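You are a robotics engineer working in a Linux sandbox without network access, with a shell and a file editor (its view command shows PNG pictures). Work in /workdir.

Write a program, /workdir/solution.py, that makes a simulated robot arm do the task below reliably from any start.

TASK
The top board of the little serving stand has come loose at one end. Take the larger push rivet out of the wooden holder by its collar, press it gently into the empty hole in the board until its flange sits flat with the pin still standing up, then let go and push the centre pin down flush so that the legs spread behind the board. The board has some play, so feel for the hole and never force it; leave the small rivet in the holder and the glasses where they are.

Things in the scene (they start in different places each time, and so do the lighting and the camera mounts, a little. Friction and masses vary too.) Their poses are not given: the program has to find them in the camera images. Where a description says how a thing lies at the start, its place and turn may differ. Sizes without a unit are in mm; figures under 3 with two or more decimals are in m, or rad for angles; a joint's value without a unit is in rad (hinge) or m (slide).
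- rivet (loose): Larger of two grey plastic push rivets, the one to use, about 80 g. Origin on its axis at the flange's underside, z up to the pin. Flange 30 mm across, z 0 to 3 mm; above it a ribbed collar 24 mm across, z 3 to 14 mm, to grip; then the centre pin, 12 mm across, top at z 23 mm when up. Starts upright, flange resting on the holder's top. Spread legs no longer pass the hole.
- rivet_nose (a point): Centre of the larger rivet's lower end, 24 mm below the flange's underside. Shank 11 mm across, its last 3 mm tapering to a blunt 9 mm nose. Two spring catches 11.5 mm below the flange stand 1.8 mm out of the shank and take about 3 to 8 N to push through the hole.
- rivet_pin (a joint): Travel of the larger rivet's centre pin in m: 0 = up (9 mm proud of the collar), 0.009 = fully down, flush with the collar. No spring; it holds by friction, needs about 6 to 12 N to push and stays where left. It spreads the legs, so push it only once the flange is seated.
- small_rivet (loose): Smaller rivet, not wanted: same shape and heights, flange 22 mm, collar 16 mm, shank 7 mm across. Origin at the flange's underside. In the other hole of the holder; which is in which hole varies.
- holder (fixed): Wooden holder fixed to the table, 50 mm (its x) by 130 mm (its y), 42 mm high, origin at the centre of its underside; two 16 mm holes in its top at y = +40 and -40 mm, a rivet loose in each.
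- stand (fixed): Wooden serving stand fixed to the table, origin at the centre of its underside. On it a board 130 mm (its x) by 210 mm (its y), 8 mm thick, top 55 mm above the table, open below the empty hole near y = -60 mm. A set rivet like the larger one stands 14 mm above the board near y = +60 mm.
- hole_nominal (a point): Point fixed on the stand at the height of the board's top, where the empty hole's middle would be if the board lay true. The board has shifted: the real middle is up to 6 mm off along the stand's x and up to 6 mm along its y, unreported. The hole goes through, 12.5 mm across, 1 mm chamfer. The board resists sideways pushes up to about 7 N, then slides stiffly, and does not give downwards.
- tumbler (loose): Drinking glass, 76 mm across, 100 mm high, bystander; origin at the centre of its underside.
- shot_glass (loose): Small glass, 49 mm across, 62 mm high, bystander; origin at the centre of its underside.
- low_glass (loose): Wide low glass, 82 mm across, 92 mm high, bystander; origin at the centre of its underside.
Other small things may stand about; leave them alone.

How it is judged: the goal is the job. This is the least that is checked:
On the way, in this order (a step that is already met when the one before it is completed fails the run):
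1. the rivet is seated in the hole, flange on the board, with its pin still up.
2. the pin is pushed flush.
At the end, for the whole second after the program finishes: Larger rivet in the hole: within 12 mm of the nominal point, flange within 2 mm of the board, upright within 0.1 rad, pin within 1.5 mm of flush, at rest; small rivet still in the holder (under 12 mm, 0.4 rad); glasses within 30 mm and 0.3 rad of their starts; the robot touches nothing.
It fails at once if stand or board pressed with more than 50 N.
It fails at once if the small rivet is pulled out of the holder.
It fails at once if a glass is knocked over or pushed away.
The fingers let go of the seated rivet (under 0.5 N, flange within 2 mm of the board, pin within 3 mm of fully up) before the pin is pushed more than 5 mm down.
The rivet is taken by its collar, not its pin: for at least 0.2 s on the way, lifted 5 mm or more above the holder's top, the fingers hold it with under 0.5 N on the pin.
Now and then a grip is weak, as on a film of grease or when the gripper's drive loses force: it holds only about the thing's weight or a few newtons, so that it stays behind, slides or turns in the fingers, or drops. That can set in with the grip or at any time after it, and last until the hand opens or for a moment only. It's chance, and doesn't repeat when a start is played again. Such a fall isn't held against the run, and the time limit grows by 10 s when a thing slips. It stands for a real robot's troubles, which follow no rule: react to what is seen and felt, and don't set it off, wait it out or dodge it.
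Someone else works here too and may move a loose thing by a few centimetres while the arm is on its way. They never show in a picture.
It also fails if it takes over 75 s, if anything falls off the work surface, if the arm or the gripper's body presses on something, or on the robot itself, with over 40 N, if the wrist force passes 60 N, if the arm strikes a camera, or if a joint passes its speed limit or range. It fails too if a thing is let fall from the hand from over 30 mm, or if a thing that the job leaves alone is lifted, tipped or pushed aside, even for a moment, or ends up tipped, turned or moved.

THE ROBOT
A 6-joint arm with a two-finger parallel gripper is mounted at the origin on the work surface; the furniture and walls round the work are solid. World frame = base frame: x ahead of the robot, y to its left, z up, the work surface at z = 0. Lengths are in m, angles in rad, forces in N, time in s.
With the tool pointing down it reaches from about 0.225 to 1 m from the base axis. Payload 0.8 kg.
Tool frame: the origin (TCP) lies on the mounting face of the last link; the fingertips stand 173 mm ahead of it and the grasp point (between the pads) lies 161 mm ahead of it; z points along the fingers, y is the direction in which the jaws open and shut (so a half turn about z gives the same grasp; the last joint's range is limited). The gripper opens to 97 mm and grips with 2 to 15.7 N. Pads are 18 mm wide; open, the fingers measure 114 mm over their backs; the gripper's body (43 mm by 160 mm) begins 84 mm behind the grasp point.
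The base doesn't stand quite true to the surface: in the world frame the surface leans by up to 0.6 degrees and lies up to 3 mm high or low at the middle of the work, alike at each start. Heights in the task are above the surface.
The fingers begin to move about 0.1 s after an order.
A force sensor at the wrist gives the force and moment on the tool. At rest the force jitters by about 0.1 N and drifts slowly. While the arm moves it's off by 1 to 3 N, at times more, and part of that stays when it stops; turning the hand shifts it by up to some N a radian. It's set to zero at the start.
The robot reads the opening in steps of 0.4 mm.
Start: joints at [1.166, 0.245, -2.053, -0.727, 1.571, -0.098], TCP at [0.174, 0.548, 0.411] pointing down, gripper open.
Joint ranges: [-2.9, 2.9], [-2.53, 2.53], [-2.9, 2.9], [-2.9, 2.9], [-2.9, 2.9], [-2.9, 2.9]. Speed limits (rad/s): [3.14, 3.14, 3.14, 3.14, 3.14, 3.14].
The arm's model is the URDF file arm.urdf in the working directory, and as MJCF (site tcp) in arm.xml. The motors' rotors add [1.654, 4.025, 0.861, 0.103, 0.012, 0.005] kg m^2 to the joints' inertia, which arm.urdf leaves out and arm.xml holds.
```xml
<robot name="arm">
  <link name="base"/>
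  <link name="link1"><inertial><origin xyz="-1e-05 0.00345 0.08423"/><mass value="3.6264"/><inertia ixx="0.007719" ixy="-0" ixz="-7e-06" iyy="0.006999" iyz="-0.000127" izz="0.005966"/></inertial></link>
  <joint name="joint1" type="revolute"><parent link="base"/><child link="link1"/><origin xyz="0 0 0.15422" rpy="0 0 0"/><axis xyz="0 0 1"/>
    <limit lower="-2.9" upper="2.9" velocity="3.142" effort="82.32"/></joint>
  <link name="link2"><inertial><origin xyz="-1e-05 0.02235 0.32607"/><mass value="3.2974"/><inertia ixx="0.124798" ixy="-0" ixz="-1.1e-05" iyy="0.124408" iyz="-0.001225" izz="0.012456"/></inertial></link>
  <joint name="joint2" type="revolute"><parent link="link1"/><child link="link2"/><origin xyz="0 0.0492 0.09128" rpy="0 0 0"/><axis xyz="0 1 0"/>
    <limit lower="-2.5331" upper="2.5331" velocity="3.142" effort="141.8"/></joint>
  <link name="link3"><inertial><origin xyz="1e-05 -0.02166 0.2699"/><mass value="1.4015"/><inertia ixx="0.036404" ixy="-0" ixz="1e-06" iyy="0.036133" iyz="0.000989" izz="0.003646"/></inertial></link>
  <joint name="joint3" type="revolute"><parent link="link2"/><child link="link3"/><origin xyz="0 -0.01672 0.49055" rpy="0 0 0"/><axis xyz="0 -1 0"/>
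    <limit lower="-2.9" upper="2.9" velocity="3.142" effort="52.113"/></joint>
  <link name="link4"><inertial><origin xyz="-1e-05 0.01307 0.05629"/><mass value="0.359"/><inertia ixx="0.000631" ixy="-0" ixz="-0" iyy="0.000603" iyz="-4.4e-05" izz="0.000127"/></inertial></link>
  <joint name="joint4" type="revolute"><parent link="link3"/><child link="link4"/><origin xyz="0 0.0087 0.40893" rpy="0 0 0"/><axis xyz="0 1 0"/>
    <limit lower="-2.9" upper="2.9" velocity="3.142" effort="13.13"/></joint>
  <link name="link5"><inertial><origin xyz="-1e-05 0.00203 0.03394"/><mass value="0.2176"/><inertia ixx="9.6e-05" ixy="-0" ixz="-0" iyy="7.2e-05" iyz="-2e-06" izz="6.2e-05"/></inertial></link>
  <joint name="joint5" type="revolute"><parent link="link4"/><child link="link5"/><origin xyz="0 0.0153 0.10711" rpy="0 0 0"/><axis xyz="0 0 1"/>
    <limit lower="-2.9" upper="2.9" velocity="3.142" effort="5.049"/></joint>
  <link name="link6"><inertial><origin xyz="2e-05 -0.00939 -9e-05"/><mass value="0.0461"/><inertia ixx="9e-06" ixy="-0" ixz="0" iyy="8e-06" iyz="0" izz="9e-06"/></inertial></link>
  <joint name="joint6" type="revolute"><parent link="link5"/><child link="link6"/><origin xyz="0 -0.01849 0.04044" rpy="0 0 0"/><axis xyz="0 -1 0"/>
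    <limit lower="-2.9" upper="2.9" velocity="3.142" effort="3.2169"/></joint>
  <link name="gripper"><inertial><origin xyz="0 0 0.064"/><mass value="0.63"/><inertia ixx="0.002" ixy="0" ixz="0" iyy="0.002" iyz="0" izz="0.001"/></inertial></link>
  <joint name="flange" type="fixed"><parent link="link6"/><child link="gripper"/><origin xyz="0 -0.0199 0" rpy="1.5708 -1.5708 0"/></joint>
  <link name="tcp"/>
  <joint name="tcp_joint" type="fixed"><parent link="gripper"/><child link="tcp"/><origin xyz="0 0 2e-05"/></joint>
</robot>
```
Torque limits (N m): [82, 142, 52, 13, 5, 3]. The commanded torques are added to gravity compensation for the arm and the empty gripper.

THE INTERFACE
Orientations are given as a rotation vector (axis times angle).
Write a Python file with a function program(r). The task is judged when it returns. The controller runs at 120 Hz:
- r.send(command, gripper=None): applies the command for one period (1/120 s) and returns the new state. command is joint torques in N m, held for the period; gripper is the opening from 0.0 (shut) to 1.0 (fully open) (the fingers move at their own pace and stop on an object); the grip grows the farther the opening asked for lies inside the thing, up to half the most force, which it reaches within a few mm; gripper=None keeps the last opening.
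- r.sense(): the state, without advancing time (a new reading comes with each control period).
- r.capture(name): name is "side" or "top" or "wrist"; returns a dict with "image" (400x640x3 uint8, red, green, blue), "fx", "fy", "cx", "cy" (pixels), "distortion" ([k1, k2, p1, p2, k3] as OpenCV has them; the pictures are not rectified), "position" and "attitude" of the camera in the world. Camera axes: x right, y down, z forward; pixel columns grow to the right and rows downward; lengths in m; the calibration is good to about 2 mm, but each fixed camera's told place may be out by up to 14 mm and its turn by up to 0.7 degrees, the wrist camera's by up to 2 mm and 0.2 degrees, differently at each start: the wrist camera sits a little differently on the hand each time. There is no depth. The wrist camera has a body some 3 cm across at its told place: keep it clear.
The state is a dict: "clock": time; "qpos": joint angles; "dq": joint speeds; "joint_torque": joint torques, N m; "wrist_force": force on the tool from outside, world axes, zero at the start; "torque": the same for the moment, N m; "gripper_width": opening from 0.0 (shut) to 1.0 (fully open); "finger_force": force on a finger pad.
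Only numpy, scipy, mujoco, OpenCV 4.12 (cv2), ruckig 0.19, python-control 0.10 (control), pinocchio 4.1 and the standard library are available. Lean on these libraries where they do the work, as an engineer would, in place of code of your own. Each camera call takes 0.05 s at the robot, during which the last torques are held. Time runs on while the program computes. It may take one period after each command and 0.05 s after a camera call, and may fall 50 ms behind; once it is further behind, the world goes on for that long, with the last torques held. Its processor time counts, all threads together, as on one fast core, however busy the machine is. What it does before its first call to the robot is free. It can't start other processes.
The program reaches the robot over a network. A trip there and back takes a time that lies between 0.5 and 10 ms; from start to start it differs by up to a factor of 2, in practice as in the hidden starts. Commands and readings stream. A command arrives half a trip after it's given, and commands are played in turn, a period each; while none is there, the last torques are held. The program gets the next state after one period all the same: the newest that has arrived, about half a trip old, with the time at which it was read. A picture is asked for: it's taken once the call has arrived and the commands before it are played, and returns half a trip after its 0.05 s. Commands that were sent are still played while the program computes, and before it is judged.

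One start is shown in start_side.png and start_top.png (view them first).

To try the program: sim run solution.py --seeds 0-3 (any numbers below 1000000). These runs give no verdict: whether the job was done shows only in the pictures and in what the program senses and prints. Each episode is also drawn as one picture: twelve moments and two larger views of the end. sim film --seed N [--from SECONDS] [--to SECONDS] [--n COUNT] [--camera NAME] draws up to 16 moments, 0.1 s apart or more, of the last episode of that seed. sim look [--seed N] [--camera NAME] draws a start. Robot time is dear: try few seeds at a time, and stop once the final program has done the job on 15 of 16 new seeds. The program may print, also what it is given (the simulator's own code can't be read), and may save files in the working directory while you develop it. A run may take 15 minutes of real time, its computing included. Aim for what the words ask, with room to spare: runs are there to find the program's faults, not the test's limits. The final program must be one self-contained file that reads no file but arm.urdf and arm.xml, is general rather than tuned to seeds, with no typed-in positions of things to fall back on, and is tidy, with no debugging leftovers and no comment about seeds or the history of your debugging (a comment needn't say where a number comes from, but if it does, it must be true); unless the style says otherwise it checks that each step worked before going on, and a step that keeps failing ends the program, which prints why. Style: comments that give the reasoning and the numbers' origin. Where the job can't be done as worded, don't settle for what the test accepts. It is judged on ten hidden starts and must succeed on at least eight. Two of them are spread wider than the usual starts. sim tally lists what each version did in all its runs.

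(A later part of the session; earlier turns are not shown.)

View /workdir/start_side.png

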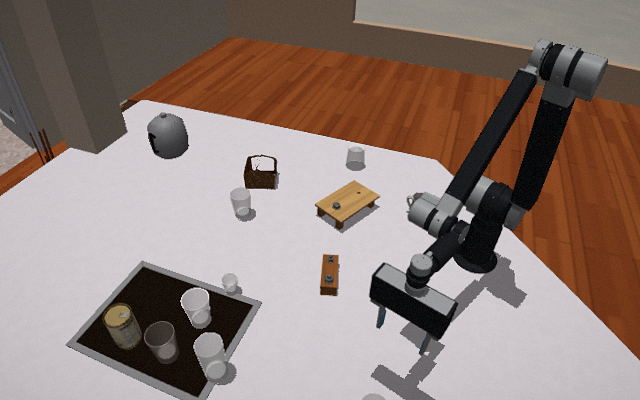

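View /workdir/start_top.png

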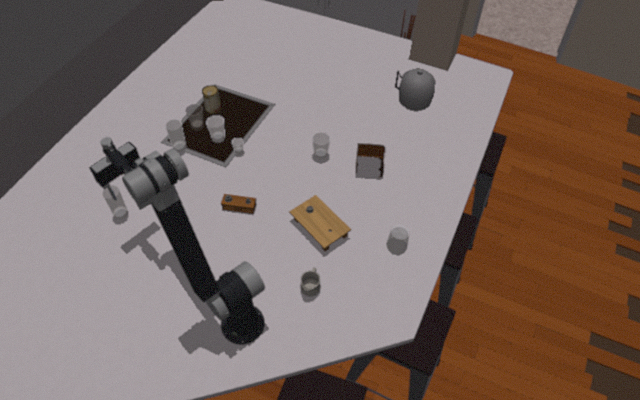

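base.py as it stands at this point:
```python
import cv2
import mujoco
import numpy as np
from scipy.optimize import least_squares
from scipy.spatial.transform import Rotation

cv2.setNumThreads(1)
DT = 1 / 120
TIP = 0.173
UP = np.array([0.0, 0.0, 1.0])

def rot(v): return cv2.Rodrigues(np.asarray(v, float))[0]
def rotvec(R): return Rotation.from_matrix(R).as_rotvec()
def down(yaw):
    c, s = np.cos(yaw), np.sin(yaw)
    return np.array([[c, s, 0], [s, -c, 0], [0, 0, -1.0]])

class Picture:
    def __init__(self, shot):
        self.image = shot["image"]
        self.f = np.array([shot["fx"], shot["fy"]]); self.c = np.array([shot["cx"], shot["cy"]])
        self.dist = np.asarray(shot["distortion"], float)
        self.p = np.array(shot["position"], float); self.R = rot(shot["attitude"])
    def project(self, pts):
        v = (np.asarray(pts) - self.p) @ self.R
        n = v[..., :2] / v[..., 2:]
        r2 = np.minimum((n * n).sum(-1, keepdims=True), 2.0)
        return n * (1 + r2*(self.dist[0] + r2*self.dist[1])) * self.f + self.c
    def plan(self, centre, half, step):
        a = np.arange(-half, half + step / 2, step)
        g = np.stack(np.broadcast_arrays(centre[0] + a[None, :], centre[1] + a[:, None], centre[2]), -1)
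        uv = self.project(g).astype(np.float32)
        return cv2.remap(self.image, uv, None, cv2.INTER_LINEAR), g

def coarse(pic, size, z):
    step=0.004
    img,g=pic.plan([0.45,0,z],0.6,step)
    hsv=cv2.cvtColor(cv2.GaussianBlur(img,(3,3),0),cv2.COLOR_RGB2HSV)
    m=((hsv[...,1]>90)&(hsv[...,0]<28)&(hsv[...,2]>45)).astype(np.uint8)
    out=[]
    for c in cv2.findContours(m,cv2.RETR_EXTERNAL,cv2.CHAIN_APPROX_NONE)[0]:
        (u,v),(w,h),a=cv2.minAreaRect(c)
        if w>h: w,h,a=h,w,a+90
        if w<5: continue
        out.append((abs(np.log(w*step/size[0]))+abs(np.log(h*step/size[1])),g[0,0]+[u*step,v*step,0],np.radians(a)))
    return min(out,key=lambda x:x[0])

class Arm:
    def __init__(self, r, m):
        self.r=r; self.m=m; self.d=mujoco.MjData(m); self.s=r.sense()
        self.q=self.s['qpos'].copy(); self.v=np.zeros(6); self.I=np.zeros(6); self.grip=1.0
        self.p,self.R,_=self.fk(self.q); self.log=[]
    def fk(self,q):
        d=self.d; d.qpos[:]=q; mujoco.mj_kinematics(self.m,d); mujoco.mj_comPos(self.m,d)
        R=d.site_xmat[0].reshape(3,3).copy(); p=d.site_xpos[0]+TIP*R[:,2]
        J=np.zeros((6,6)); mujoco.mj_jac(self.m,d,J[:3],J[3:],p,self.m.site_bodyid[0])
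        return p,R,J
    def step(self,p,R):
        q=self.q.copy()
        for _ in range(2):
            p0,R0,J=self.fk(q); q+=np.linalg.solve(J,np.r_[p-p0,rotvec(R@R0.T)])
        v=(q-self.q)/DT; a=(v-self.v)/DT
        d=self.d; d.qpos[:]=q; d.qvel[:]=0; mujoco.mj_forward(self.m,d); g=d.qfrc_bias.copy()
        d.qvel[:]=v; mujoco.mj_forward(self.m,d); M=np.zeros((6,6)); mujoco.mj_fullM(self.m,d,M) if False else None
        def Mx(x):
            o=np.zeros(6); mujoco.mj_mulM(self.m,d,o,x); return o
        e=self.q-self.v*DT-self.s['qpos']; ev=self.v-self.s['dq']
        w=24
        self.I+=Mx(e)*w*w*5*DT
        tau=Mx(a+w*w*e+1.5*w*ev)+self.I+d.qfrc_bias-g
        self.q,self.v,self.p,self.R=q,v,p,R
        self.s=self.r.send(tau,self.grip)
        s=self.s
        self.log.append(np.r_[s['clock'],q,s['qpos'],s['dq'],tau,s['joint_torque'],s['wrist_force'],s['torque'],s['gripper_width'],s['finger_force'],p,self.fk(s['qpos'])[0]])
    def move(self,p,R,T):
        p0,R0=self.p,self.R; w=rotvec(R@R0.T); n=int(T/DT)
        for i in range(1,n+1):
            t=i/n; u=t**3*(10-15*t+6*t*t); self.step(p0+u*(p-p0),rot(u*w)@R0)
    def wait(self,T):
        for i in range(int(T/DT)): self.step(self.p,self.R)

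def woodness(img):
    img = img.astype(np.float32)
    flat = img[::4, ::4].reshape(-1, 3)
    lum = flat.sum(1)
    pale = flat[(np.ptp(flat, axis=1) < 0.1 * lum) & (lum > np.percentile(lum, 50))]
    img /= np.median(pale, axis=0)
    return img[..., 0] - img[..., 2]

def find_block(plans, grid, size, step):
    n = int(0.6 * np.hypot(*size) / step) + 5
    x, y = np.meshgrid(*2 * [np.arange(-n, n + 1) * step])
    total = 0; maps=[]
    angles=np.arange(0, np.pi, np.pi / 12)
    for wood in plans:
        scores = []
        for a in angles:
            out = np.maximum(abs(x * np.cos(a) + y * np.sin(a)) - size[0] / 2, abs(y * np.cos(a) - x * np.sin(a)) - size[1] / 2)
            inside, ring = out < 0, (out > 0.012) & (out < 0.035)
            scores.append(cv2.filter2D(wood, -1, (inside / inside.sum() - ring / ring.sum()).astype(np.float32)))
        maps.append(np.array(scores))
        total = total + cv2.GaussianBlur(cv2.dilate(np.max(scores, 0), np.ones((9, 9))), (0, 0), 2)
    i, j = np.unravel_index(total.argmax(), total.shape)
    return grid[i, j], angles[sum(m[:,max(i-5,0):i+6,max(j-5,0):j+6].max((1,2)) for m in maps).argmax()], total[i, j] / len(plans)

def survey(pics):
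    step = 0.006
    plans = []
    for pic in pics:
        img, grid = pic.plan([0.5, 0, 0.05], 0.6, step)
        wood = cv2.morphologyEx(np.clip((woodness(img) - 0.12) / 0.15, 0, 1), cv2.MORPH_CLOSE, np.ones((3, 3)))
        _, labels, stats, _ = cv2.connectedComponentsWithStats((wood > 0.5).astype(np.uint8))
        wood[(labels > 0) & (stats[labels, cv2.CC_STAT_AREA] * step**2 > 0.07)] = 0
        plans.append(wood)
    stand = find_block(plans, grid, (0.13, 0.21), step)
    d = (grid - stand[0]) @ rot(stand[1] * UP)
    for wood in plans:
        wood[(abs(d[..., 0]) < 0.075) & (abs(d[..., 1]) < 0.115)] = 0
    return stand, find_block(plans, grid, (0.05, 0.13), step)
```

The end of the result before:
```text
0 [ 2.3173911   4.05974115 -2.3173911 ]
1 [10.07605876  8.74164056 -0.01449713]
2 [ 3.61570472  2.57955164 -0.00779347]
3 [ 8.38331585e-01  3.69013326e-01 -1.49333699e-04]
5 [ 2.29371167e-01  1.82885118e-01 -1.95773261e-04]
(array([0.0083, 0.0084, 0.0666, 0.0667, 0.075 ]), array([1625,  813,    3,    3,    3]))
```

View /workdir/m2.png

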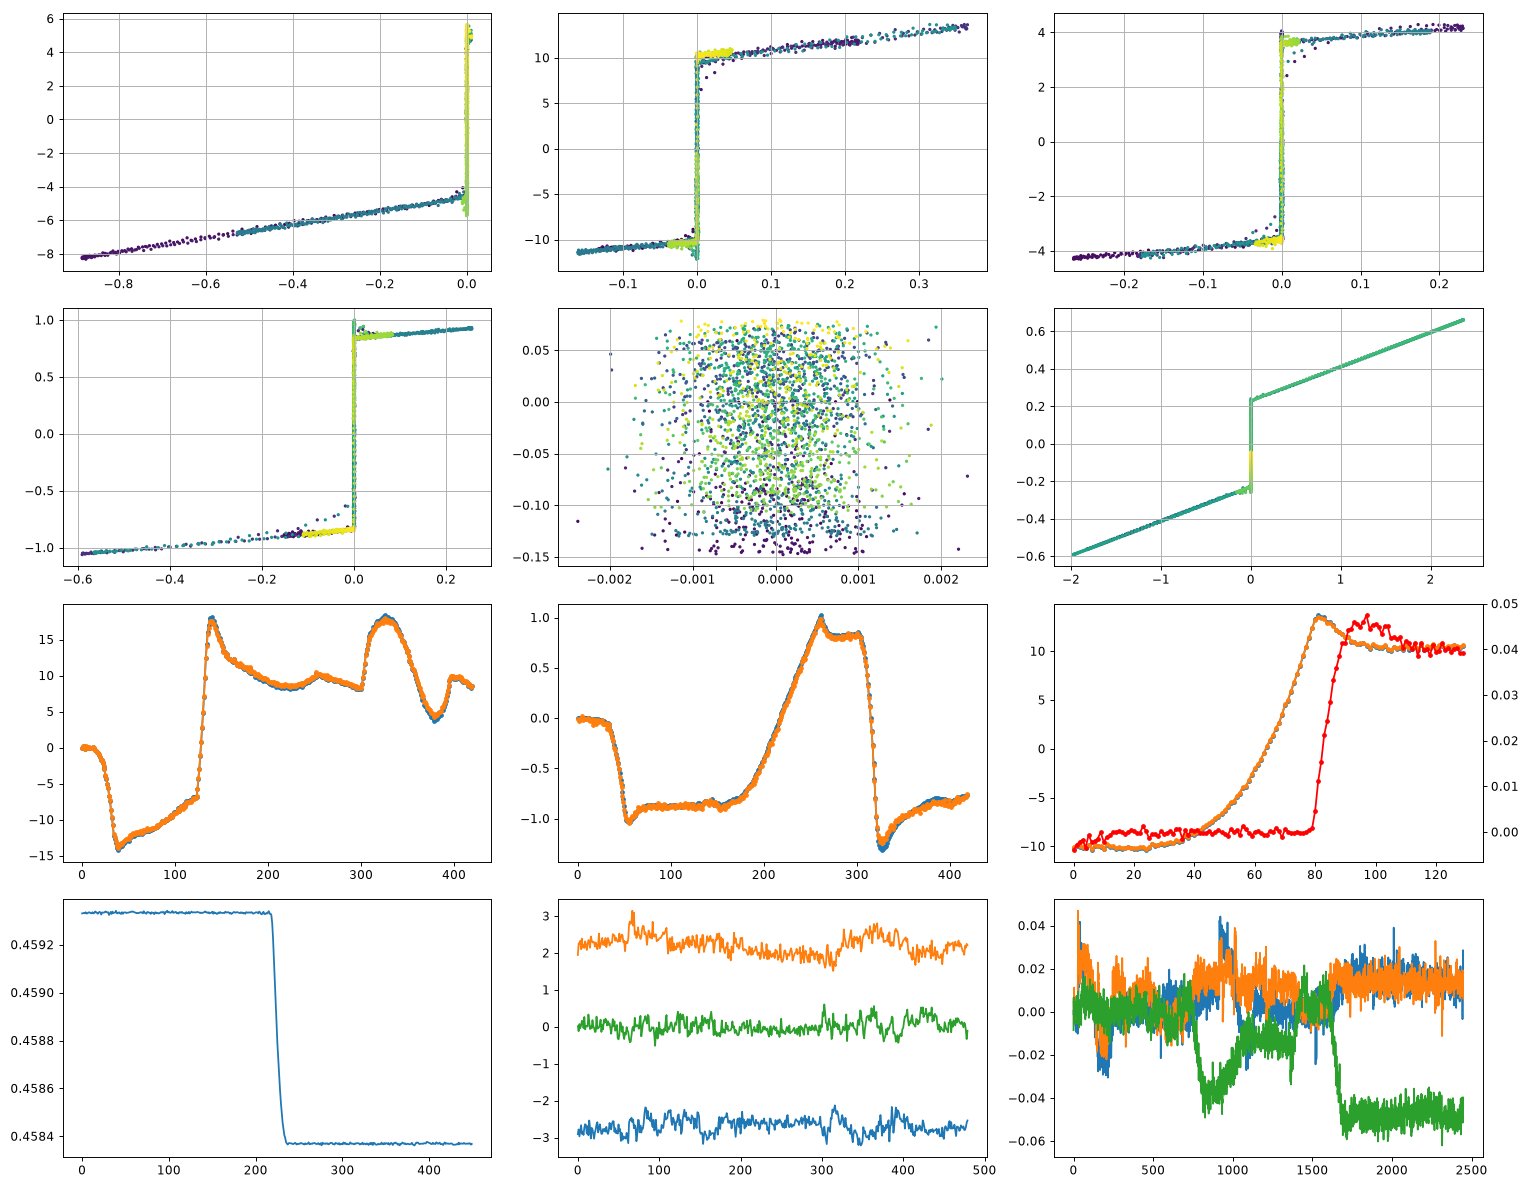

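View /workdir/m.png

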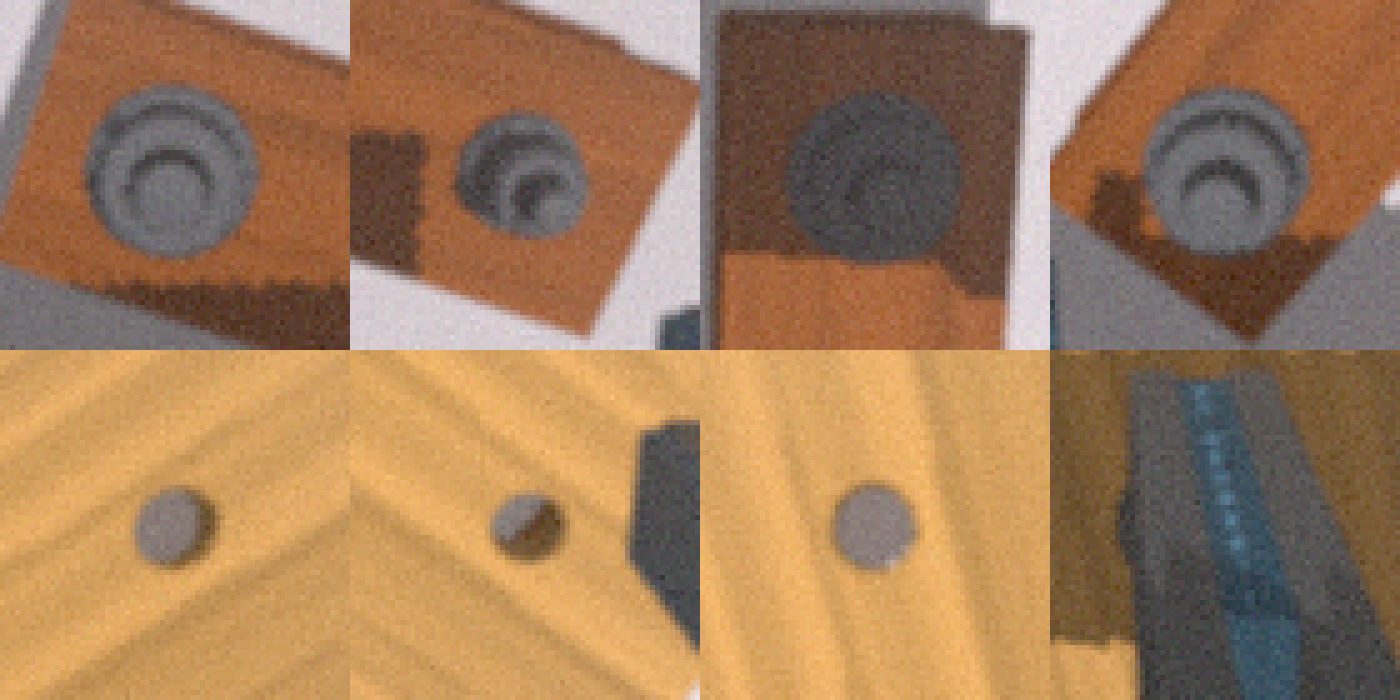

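```bash
cd /workdir; cat > arm_part.py <<'E'
class Arm:
    """Stiff servo of the fingertip point (midway between the tips) on top of the torque interface."""

    # Coulomb (N m) and viscous (N m s) joint friction, fitted to logged moves of this arm; joint 5
    # hardly moves with the tool down, so its values are scaled from the others by torque limit.
    COULOMB = np.array([4.6, 10.0, 3.6, 0.84, 0.33, 0.23])
    VISCOUS = np.array([4.0, 8.7, 2.6, 0.37, 0.2, 0.18])
    # Gains per unit inertia: about what a loop delay of 20 ms (network plus one period) allows.
    KP, KD, KI = 26.0**2, 34.0, 2500.0
    # Joint error (rad) at which the friction feed-forward is fully on; about 0.2 mm at the tips.
    STICK = np.array([3e-4, 3e-4, 4e-4, 8e-4, 2e-3, 6e-3])

    def __init__(self, robot, model):
        self.robot, self.model, self.data = robot, model, mujoco.MjData(model)
        self.state = robot.sense()
        self.q, self.v = self.state["qpos"].copy(), np.zeros(6)
        self.p, self.R, _ = self.kinematics(self.q)
        self.integral = np.zeros(6)
        self.coulomb = self.COULOMB.copy()
        self.opening = JAW_SPAN
        self.zero, self.force, self.load = np.zeros(3), np.zeros(3), np.zeros(3)

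    def kinematics(self, q):
        self.data.qpos[:] = q
        mujoco.mj_kinematics(self.model, self.data)
        mujoco.mj_comPos(self.model, self.data)
        R = self.data.site_xmat[0].reshape(3, 3).copy()
        p = self.data.site_xpos[0] + TIP * R[:, 2]
        J = np.zeros((6, 6))
        mujoco.mj_jac(self.model, self.data, J[:3], J[3:], p, self.model.site_bodyid[0])
        return p, R, J

    @property
    def tip(self):
        return self.kinematics(self.state["qpos"])[0]

    @property
    def width(self):
        return self.state["gripper_width"] * JAW_SPAN

    def dynamics(self, v, a):
        """Torque for speed v and acceleration a at the setpoint; the robot adds gravity itself."""
        self.data.qpos[:], self.data.qvel[:], self.data.qacc[:] = self.q, v, a
        mujoco.mj_inverse(self.model, self.data)
        return self.data.qfrc_inverse.copy()

    def send(self, torque):
        self.state = self.robot.send(torque, self.opening / JAW_SPAN)
        self.force += 0.4 * (self.state["wrist_force"] - self.zero - self.force)

    def step(self, p, R, contact=False):
        """Servo to the fingertip pose (p, R) for one period."""
        q = self.q.copy()
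        for _ in range(2):
            p0, R0, J = self.kinematics(q)
            q += np.linalg.solve(J, np.r_[p - p0, rotvec(R @ R0.T)])
        v = (q - self.q) / DT
        # The reading is about a period older than the last setpoint.
        error = self.q - self.v * DT - self.state["qpos"]
        a = np.clip((v - self.v) / DT, -15, 15) * (not contact)
        a += self.KP * error + self.KD * (self.v - self.state["dq"])
        self.q, self.v, self.p, self.R = q, v, p, R
        # Friction is several newtons' worth at the tips, so it is fed forward in the direction the
        # joint has to go, and its size is learnt from the lag while the joint runs freely.
        drive = np.clip((v / 20 + error) / self.STICK, -1, 1)
        stuck = abs(self.state["dq"]) < 0.003
        if not contact:
            inertia = self.dynamics(0, self.KI * DT * error)
            self.coulomb += np.where((abs(v) > 0.03) & ~stuck, inertia * np.sign(v), 0)
            self.coulomb = np.clip(self.coulomb, 0.5 * self.COULOMB, 1.6 * self.COULOMB)
        friction = self.coulomb * drive * np.where(stuck, 1.15, 0.97) + self.VISCOUS * v
        # Carrying the measured push keeps the light wrist joints from bending aside under it.
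        self.load += 0.15 * (contact * self.force[2] * UP - self.load)
        self.send(self.dynamics(v, a) + friction - J[:3].T @ self.load)

    def move(self, p, R=None, speed=0.45, watch=None):
        """Straight minimum-jerk move; peaks: `speed` m/s, 1.5 m/s^2, 2 rad/s."""
        p0, R0 = self.p, self.R
        turn = rotvec(R @ R0.T) if R is not None else np.zeros(3)
        length, angle = np.linalg.norm(p - p0), np.linalg.norm(turn)
        duration = max(1.875 * length / speed, np.sqrt(5.77 * length / 1.5), 1.875 * angle / 2.0, np.sqrt(5.77 * angle / 6), 0.2)
        for t in np.linspace(0, 1, int(duration / DT) + 1)[1:]:
            u = t**3 * (10 - 15 * t + 6 * t * t)
            self.step(p0 + u * (p - p0), rot(u * turn) @ R0)

    def hold(self, seconds):
        for _ in range(round(seconds / DT)):
            self.step(self.p, self.R)

    def tare(self):
        """Zero the force: its offset changes with every move, so this precedes each contact."""
        readings = []
        for _ in range(30):
            self.hold(DT)
            readings.append(self.state["wrist_force"])
        self.zero, self.force = np.mean(readings[10:], axis=0), np.zeros(3)

    def press(self, floor, limit, speed=0.012, give=0.0):
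        """Go down until the push stays at `limit` N (True) or the tips reach height `floor` (False)."""
        firm, rate = 0, 0.0
        for _ in range(int((2.5 * (self.p[2] - floor) / speed + 3) / DT)):
            if self.tip[2] <= floor:
                return False
            firm = firm + 1 if self.force[2] > 0.85 * limit else 0
            if firm > 8:
                return True
            rate = min(rate + 0.15 * DT, speed, 0.0008 * (limit - self.force[2]) if self.force[2] > 1.5 else speed)
            side = self.force[:2] * max(0.0, 1 - 0.8 / (np.linalg.norm(self.force[:2]) + 1e-9))
            self.step(self.p + DT * np.r_[np.clip(give * side, -0.006, 0.006), -rate], self.R, contact=True)
        return True
E
cat > off.py <<'E'
from base import *
import matplotlib; matplotlib.use('Agg'); import matplotlib.pyplot as plt
JAW_SPAN=.097
exec(open('arm_part.py').read())
def model():
    m=mujoco.MjModel.from_xml_path('arm.xml'); m.opt.gravity[:]=0; return m
class Fake:
    def __init__(s,delay,fs,k,seed=0):
        s.m=model(); s.d=mujoco.MjData(s.m); s.d.qpos[:]=[1.166, 0.245, -2.053, -0.727, 1.571, -0.098]
        s.Q=[np.zeros(6)]*delay; s.fc=Arm.COULOMB*fs; s.fv=Arm.VISCOUS*fs; s.k=k; s.F=np.zeros(3); s.t=0; s.rng=np.random.default_rng(seed); s.log=[]
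    def sense(s): return dict(clock=s.t,qpos=s.d.qpos+s.rng.normal(0,3e-6,6),dq=s.d.qvel+s.rng.normal(0,7e-4,6),wrist_force=s.F+s.rng.normal(0,.15,3),gripper_width=1)
    def send(s,tau,g):
        s.Q.append(tau); tau=s.Q.pop(0); m,d=s.m,s.d; h=DT/6
        for _ in range(6):
            mujoco.mj_forward(m,d); p=d.site_xpos[0]+TIP*d.site_xmat[0].reshape(3,3)[:,2]
            J=np.zeros((3,6)); mujoco.mj_jac(m,d,J,None,p,m.site_bodyid[0])
            s.F=UP*max(0,s.k*(.05-p[2])-(50*(J@d.qvel)[2])*(p[2]<.05))
            Mi=np.zeros((6,6)); mujoco.mj_solveM(m,d,Mi,np.eye(6))
            v=d.qvel+h*Mi@(tau-d.qfrc_bias+J.T@s.F-s.fv*d.qvel); lim=h*s.fc*(1+.25*np.exp(-abs(d.qvel)/.005)); f=np.zeros(6)
            for it in range(4):
                for j in range(6):
                    n=np.clip(f[j]-v[j]/Mi[j,j],-lim[j],lim[j]); v+=Mi[:,j]*(n-f[j]); f[j]=n
            d.qvel[:]=v; d.qpos+=h*v
        s.t+=DT; s.log.append(np.r_[s.t,p-s.A.p,s.F[2],(d.qpos-s.A.q)[3:]]); return s.sense()
f,ax=plt.subplots(4,3,figsize=(18,13))
for i,(dl,fs,k) in enumerate([(1,1,2e4),(2,.7,6e4),(2,1.3,1e4),(0,1,6e4)]):
    r=Fake(dl,fs*np.ones(6),k); A=r.A=Arm(r,model())
    A.move(np.array([.55,.2,.14]),down(1.5));A.hold(.4);A.move(np.array([.6,-.1,.14]),down(-.2));A.hold(.4);A.move(np.array([.6,-.1,.058]));A.tare()
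    A.press(.03,4); print(A.tip); A.move(A.p+[0,0,.004]);A.hold(.3);A.move(A.p+[.002,.002,0]);A.tare();A.press(.03,20);print(A.tip,A.coulomb/r.fc);A.move(A.p+[0,0,.02]);A.hold(.5)
    L=np.array(r.log); ax[i,0].plot(L[:,0],L[:,1:4]*1e3); ax[i,0].set_ylim(-2,2); ax[i,0].grid(); ax[i,1].plot(L[:,0],L[:,4]); ax[i,2].plot(L[:,0],L[:,5:])
plt.tight_layout(); plt.savefig('m2.png',dpi=85)
E
python off.py
```

View /workdir/m2.png

```text
[ 0.60037253 -0.10002663  0.04979086]
[ 0.6024205  -0.09801516  0.04887396] [1.0904865  1.03509757 1.02141349 1.00179551 1.         1.05073031]
[ 0.60056707 -0.09994454  0.04991454]
[ 0.60320046 -0.09814688  0.04963018] [1.03873338 0.90815387 0.97470187 0.90129156 1.42857143 0.87076196]
[ 0.60012701 -0.1000178   0.04957829]
[ 0.60266051 -0.09796484  0.04796702] [1.10659068 1.0444934  1.017212   1.029306   0.76923077 1.1818881 ]
[ 0.6002581  -0.09999406  0.04991943]
[ 0.60244856 -0.09809731  0.04960714] [1.10037149 1.08533039 1.03798401 0.99329123 1.         1.07460461]
```

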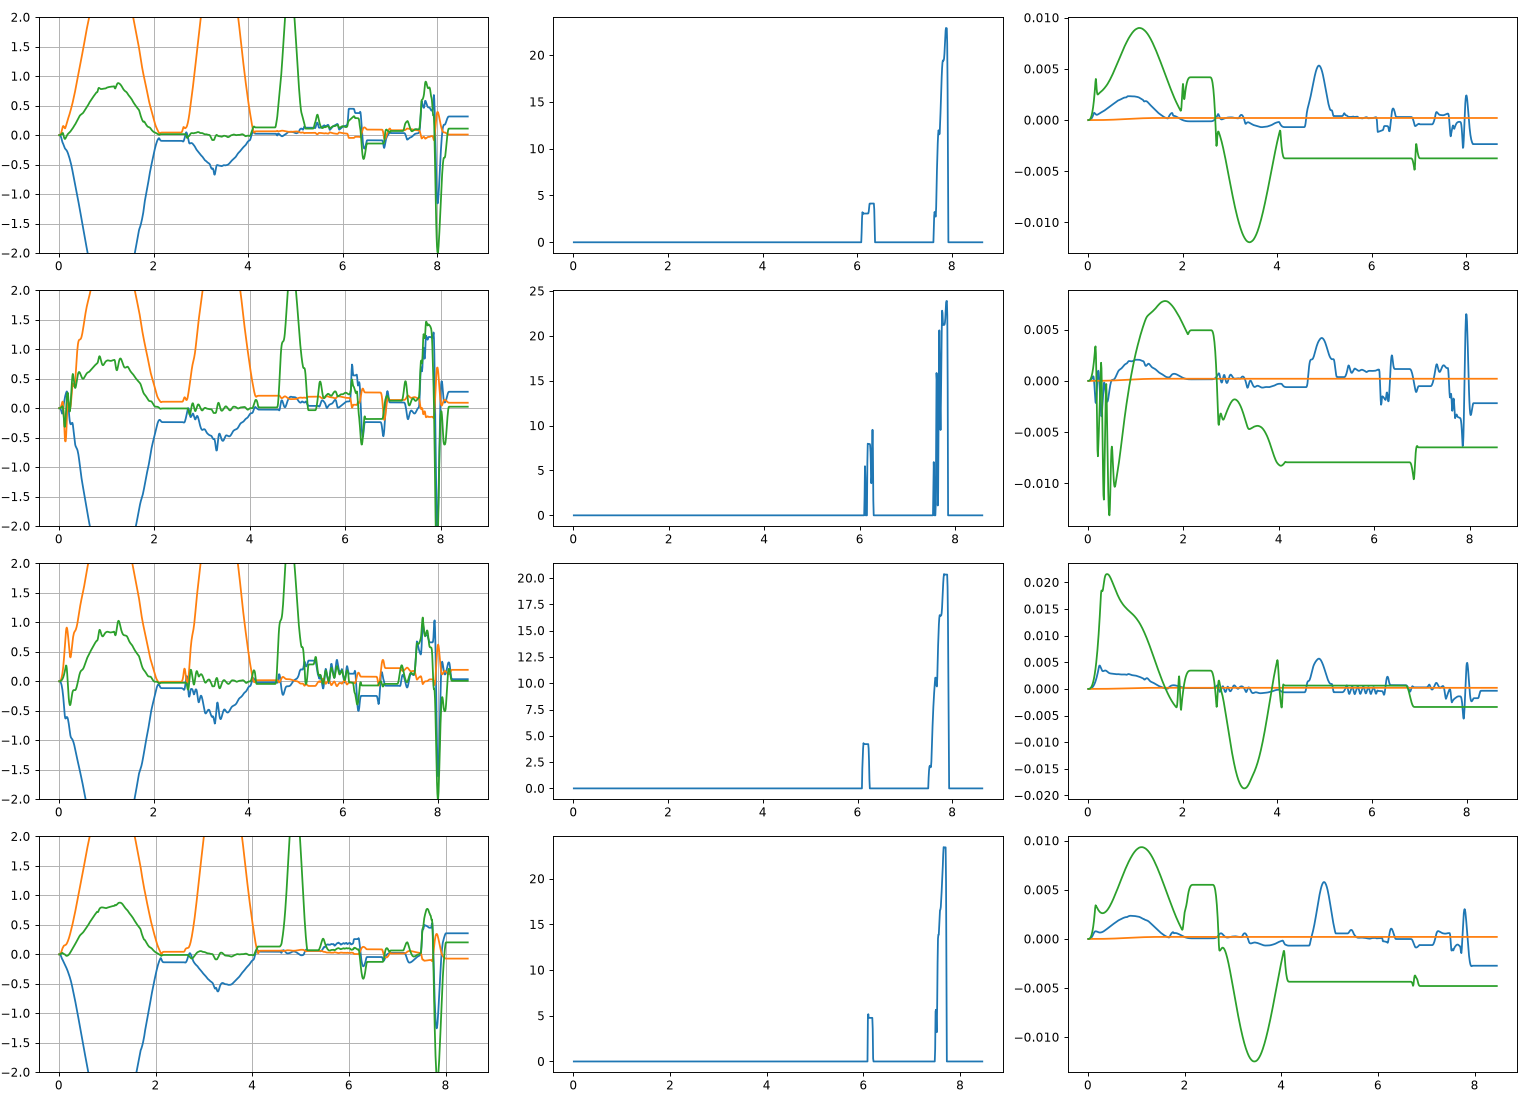

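```bash
cd /workdir; cat > v1_task.py <<'E'

def spots(pic, centre, half):
    step = 0.0005
    img, grid = pic.plan(centre, half, step)
    img = cv2.GaussianBlur(img.astype(np.float32), (0, 0), 1.2) / pic.white
    chroma = (img[..., 0] - img[..., 2]) / (img.sum(2) + 0.02)
    if (chroma > 0.1).mean() < 0.02: return []
    wood = (chroma > 0.45 * np.median(chroma[chroma > 0.1])).astype(np.uint8)
    contours, tree = cv2.findContours(wood, cv2.RETR_CCOMP, cv2.CHAIN_APPROX_NONE)
    found = []
    for c, link in zip(contours, tree[0]):
        m = cv2.moments(c)
        if link[3] >= 0 and m["m00"] * step**2 > 25e-6:
            sides = np.array(cv2.minAreaRect(c)[1]) * step - step
            found.append((grid[0, 0] + np.array([m["m10"], m["m01"], 0]) / m["m00"] * step, sides.min(), sides.max()))
    return found

def white(self):
    flat = self.image[::6, ::6].reshape(-1, 3).astype(np.float32)
    lum = flat.sum(1)
    return np.median(flat[(np.ptp(flat, axis=1) < 0.1 * lum) & (lum > np.percentile(lum, 40))], axis=0)
Picture.white=property(white)

class Job:
    def __init__(self, robot, model):
        self.arm = Arm(robot, model); self.robot=robot
        self.err=np.zeros(3)
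    def shot(self,name='wrist'):
        a=self.arm
        a.send(np.zeros(6)); pic=Picture(self.robot.capture(name))
        if name=='wrist': pic.p-=a.R@self.err
        return pic
    def over(self,pt,yaw,h):
        R=down(yaw); self.arm.move(pt+h*UP-R@self.cam*[1,1,0],R); self.arm.hold(.2); return self.shot()
    def run(self):
        a=self.arm
        S,H=survey([self.shot('side'),self.shot('top')]); print(S,H)
        self.cam=a.R.T@(self.shot().p-a.p)
        c=np.r_[S[0][:2],.055]; yaw=np.arctan2(c[1],c[0])
        sp=spots(self.over(c,yaw,.15),c,.13); print(sp)
        hole=min(((abs(np.linalg.norm(x[0]-y[0])-.12),x[0]) for x in sp for y in sp if x[2]<.018 and y[1]>.024),key=lambda z:z[0])[1]
        A=[];b=[]
        for dy in (1.2,-1.2,0):
            sp=spots(self.over(hole,yaw+dy,.08),hole,.02); print(sp)
            A.append(np.c_[np.eye(2),a.R[:2,:2]]); b.append(sp[0][0][:2])
            if dy==-1.2: a.opening=0
            if dy==0: pass
        A=np.vstack(A);b=np.concatenate(b); x=np.linalg.lstsq(A,b,rcond=None)[0]; print('cal',x*1e3,(A@x-b)*1e3)
        hole[:2]=x[:2]; self.err[:2]=x[2:]
        pt=hole+.025*a.R[:,0]
        a.move(pt+.01*UP); a.tare(); print(a.press(.04,4),a.tip,a.force); hole[2]=a.tip[2]
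        a.move(a.p+.08*UP); a.opening=JAW_SPAN
        c=np.r_[H[0][:2],.042]; yh=np.arctan2(c[1],c[0])
        sp=spots(self.over(c,yh,.13),c,.11); print(sp)
        riv=max(sp,key=lambda x:x[1])[0]
        sp=spots(self.over(riv,yh,.093),riv,.03); print(sp); riv=sp[0][0]
        a.opening=.038
        a.move(riv+.09*UP); a.move(riv+.011*UP); a.tare(); print(a.press(.03,4),a.tip,a.force); riv[2]=a.tip[2]
        a.move(riv+.004*UP); a.hold(.15); self.shot()
        a.opening=0; a.hold(.6); print('w',a.width,a.state['finger_force'],a.force,a.tip-riv); self.shot()
        a.move(a.p+.035*UP,speed=.08); a.hold(.1); self.shot()
        a.move(np.r_[a.p[:2],.15]); a.hold(.1); self.shot()
        a.move(np.r_[hole[:2],.15],down(yaw)); a.move(hole+.033*UP); a.tare(); self.shot(); print('w',a.width,a.state['finger_force'])
        print(a.press(hole[2]+.022,3.5,give=.002),a.tip-hole,a.force)
        print(a.press(hole[2],15,give=.002),a.tip-hole,a.force)
        self.shot()
        a.opening=.04; a.hold(.4); xy=a.tip; a.move(a.p+.03*UP); a.hold(.1); self.shot()
        a.opening=0; a.move(np.r_[xy[:2],hole[2]+.028]); a.hold(.2); a.tare()
        print(a.press(hole[2]+.011,22),a.tip-hole,a.force)
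        a.move(a.p+.04*UP); a.opening=JAW_SPAN; a.hold(.6); self.shot(); print(a.coulomb)

def program(r):
    Job(r,MODEL).run()
JAW_SPAN=.097
MODEL=mujoco.MjModel.from_xml_path('arm.xml'); MODEL.opt.gravity[:]=0; MODEL.opt.disableflags|=mujoco.mjtDisableBit.mjDSBL_CONSTRAINT
E
cat > wrap.py <<'E'

import pickle as _pk
_prog=program
class _Log:
    def __init__(s,r): s.r=r; s.L=[]; s.S=[]
    def sense(s): return s.r.sense()
    def send(s,t,g=None):
        x=s.r.send(t,g); s.L.append((x,np.array(t),g)); return x
    def capture(s,n):
        c=s.r.capture(n); s.S.append((n,c,s.r.sense())); return c
def program(r):
    l=_Log(r)
    try: _prog(l)
    finally:
        tag='%04d'%(int(l.S[0][1]['image'].astype(np.int64).sum())%10000); print('LOG',tag)
        _pk.dump((l.L,l.S),open('d/log_%s.pkl'%tag,'wb'))
E
cat > show.py <<'E'
import sys,pickle,numpy as np,cv2,mujoco,matplotlib; matplotlib.use('Agg'); import matplotlib.pyplot as plt
m=mujoco.MjModel.from_xml_path('arm.xml'); d=mujoco.MjData(m)
def tip(q):
    d.qpos[:]=q; mujoco.mj_kinematics(m,d); return d.site_xpos[0]+.173*d.site_xmat[0].reshape(3,3)[:,2]
def load(tag): return pickle.load(open(f'd/log_{tag}.pkl','rb'))
if __name__=='__main__':
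    L,S=load(sys.argv[1]); t0,t1=(float(x) for x in sys.argv[2:4]) if len(sys.argv)>2 else (0,999)
    L=[x for x in L if t0<=x[0]['clock']<=t1]
    g=lambda k:np.array([x[0][k] for x in L]); t=g('clock'); P=np.array([tip(q) for q in g('qpos')])*1e3
    f,a=plt.subplots(5,1,figsize=(15,11),sharex=True); a[0].plot(t,P[:,2]); a[0].set_ylim(0,130); a[1].plot(t,g('wrist_force')); a[2].plot(t,g('gripper_width')*97); a[2].set_ylim(0,45); a[3].plot(t,g('finger_force')); a[4].plot(t,P[:,:2]-P[-1,:2]); a[4].set_ylim(-4,4)
    for x in a: x.grid()
    plt.tight_layout(); plt.savefig('m2.png',dpi=85)
    I=[]
    for n,c,s in S:
        if n=='wrist' and t0<=s['clock']<=t1:
            i=cv2.convertScaleAbs(cv2.resize(c['image'][80:320,230:470,::-1],None,fx=1.5,fy=1.5),alpha=1.4); cv2.putText(i,'%.1f'%s['clock'],(5,20),0,.7,(0,0,255),2); I.append(i)
    while len(I)%4: I.append(I[0]*0)
    if I: cv2.imwrite('m.png',np.vstack([np.hstack(I[i:i+4]) for i in range(0,len(I),4)]))
E
python - <<'E'
b=open('base.py').read(); b=b[:b.index('def coarse')]+b[b.index('def woodness'):]
open('dev.py','w').write(b+open('arm_part.py').read()+open('v1_task.py').read()+open('wrap.py').read())
E
sim run dev.py --seeds 1 | tee out.txt; python show.py $(grep LOG out.txt | awk '{print $2}')
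```

View /workdir/m2.png

View /workdir/m.png

```text
seed 1: ran (29.97 s, 0.17 s of it while the program computed)
  peaks (forces smoothed over 0.04 s; joint_speed as a share of its limit): {'wrist_N': 23.87, 'joint_speed': 0.71}
  printed:
    (array([ 0.584, -0.096,  0.05 ]), np.float64(0.5235987755982988), np.float32(0.92001736)) (array([0.53 , 0.216, 0.05 ]), np.float64(0.0), np.float32(0.81612575))
    [(array([ 0.56538129, -0.04868799,  0.055     ]), np.float64(0.028), np.float64(0.028)), (array([ 0.61730672, -0.15646148,  0.055     ]), np.float64(0.009753047943115234), np.float64(0.010460155487060547))]
    [(array([ 0.61601934, -0.15889606,  0.055     ]), np.float64(0.01116726016998291), np.float64(0.011167262077331543))]
    [(array([ 0.61966655, -0.15786263,  0.055     ]), np.float64(0.010813707351684571), np.float64(0.01116726016998291))]
    [(array([ 0.61749062, -0.15718925,  0.055     ]), np.float64(0.010813707351684571), np.float64(0.010813707351684571))]
    cal [ 618.0440821  -159.10049715   -0.86220108   -1.82876999] [ 0.01168177 -0.01634663 -0.01100272 -0.0168112  -0.00067906  0.03315782]
    True [ 0.64289474 -0.16331703  0.05345502] [-2.6784131   1.02968276  5.92365228]
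    [(array([0.54812878, 0.24536329, 0.042     ]), np.float64(0.02919848442077637), np.float64(0.02955203628540039)), (array([0.55176291, 0.16494524, 0.042     ]), np.float64(0.02071320343017578), np.float64(0.02106675720214844))]
    [(array([0.54807878, 0.2451604 , 0.042     ]), np.float64(0.0295), np.float64(0.0295))]
    True [0.54821987 0.2451161  0.04094858] [-2.49838928 -1.57881223  6.95796159]
    w 0.02358900165700083 7.849908471107483 [-0.05014165  0.29587704  0.27840414] [ 1.07867418e-05 -9.46805453e-05  3.89557078e-03]
    w 0.02358900165700083 7.8493644297122955
    False [-4.48721623e-05  5.81493555e-05  2.19801747e-02] [-0.04495441  0.01281391  0.12591818]
    True [ 3.87022609e-04 -9.30137532e-05  3.72828986e-03] [ 0.12926228  0.26519184 15.78006292]
    True [-0.00042508  0.00016286  0.01382475] [-6.37290823  1.7540623  23.47210184]
    [ 5.1682348  10.56173579  3.79714076  0.75844418  0.33        0.24381402]
    LOG 7446
seed 1 drawn, picture: /workdir/pics/film_5_1.png
1 run
```

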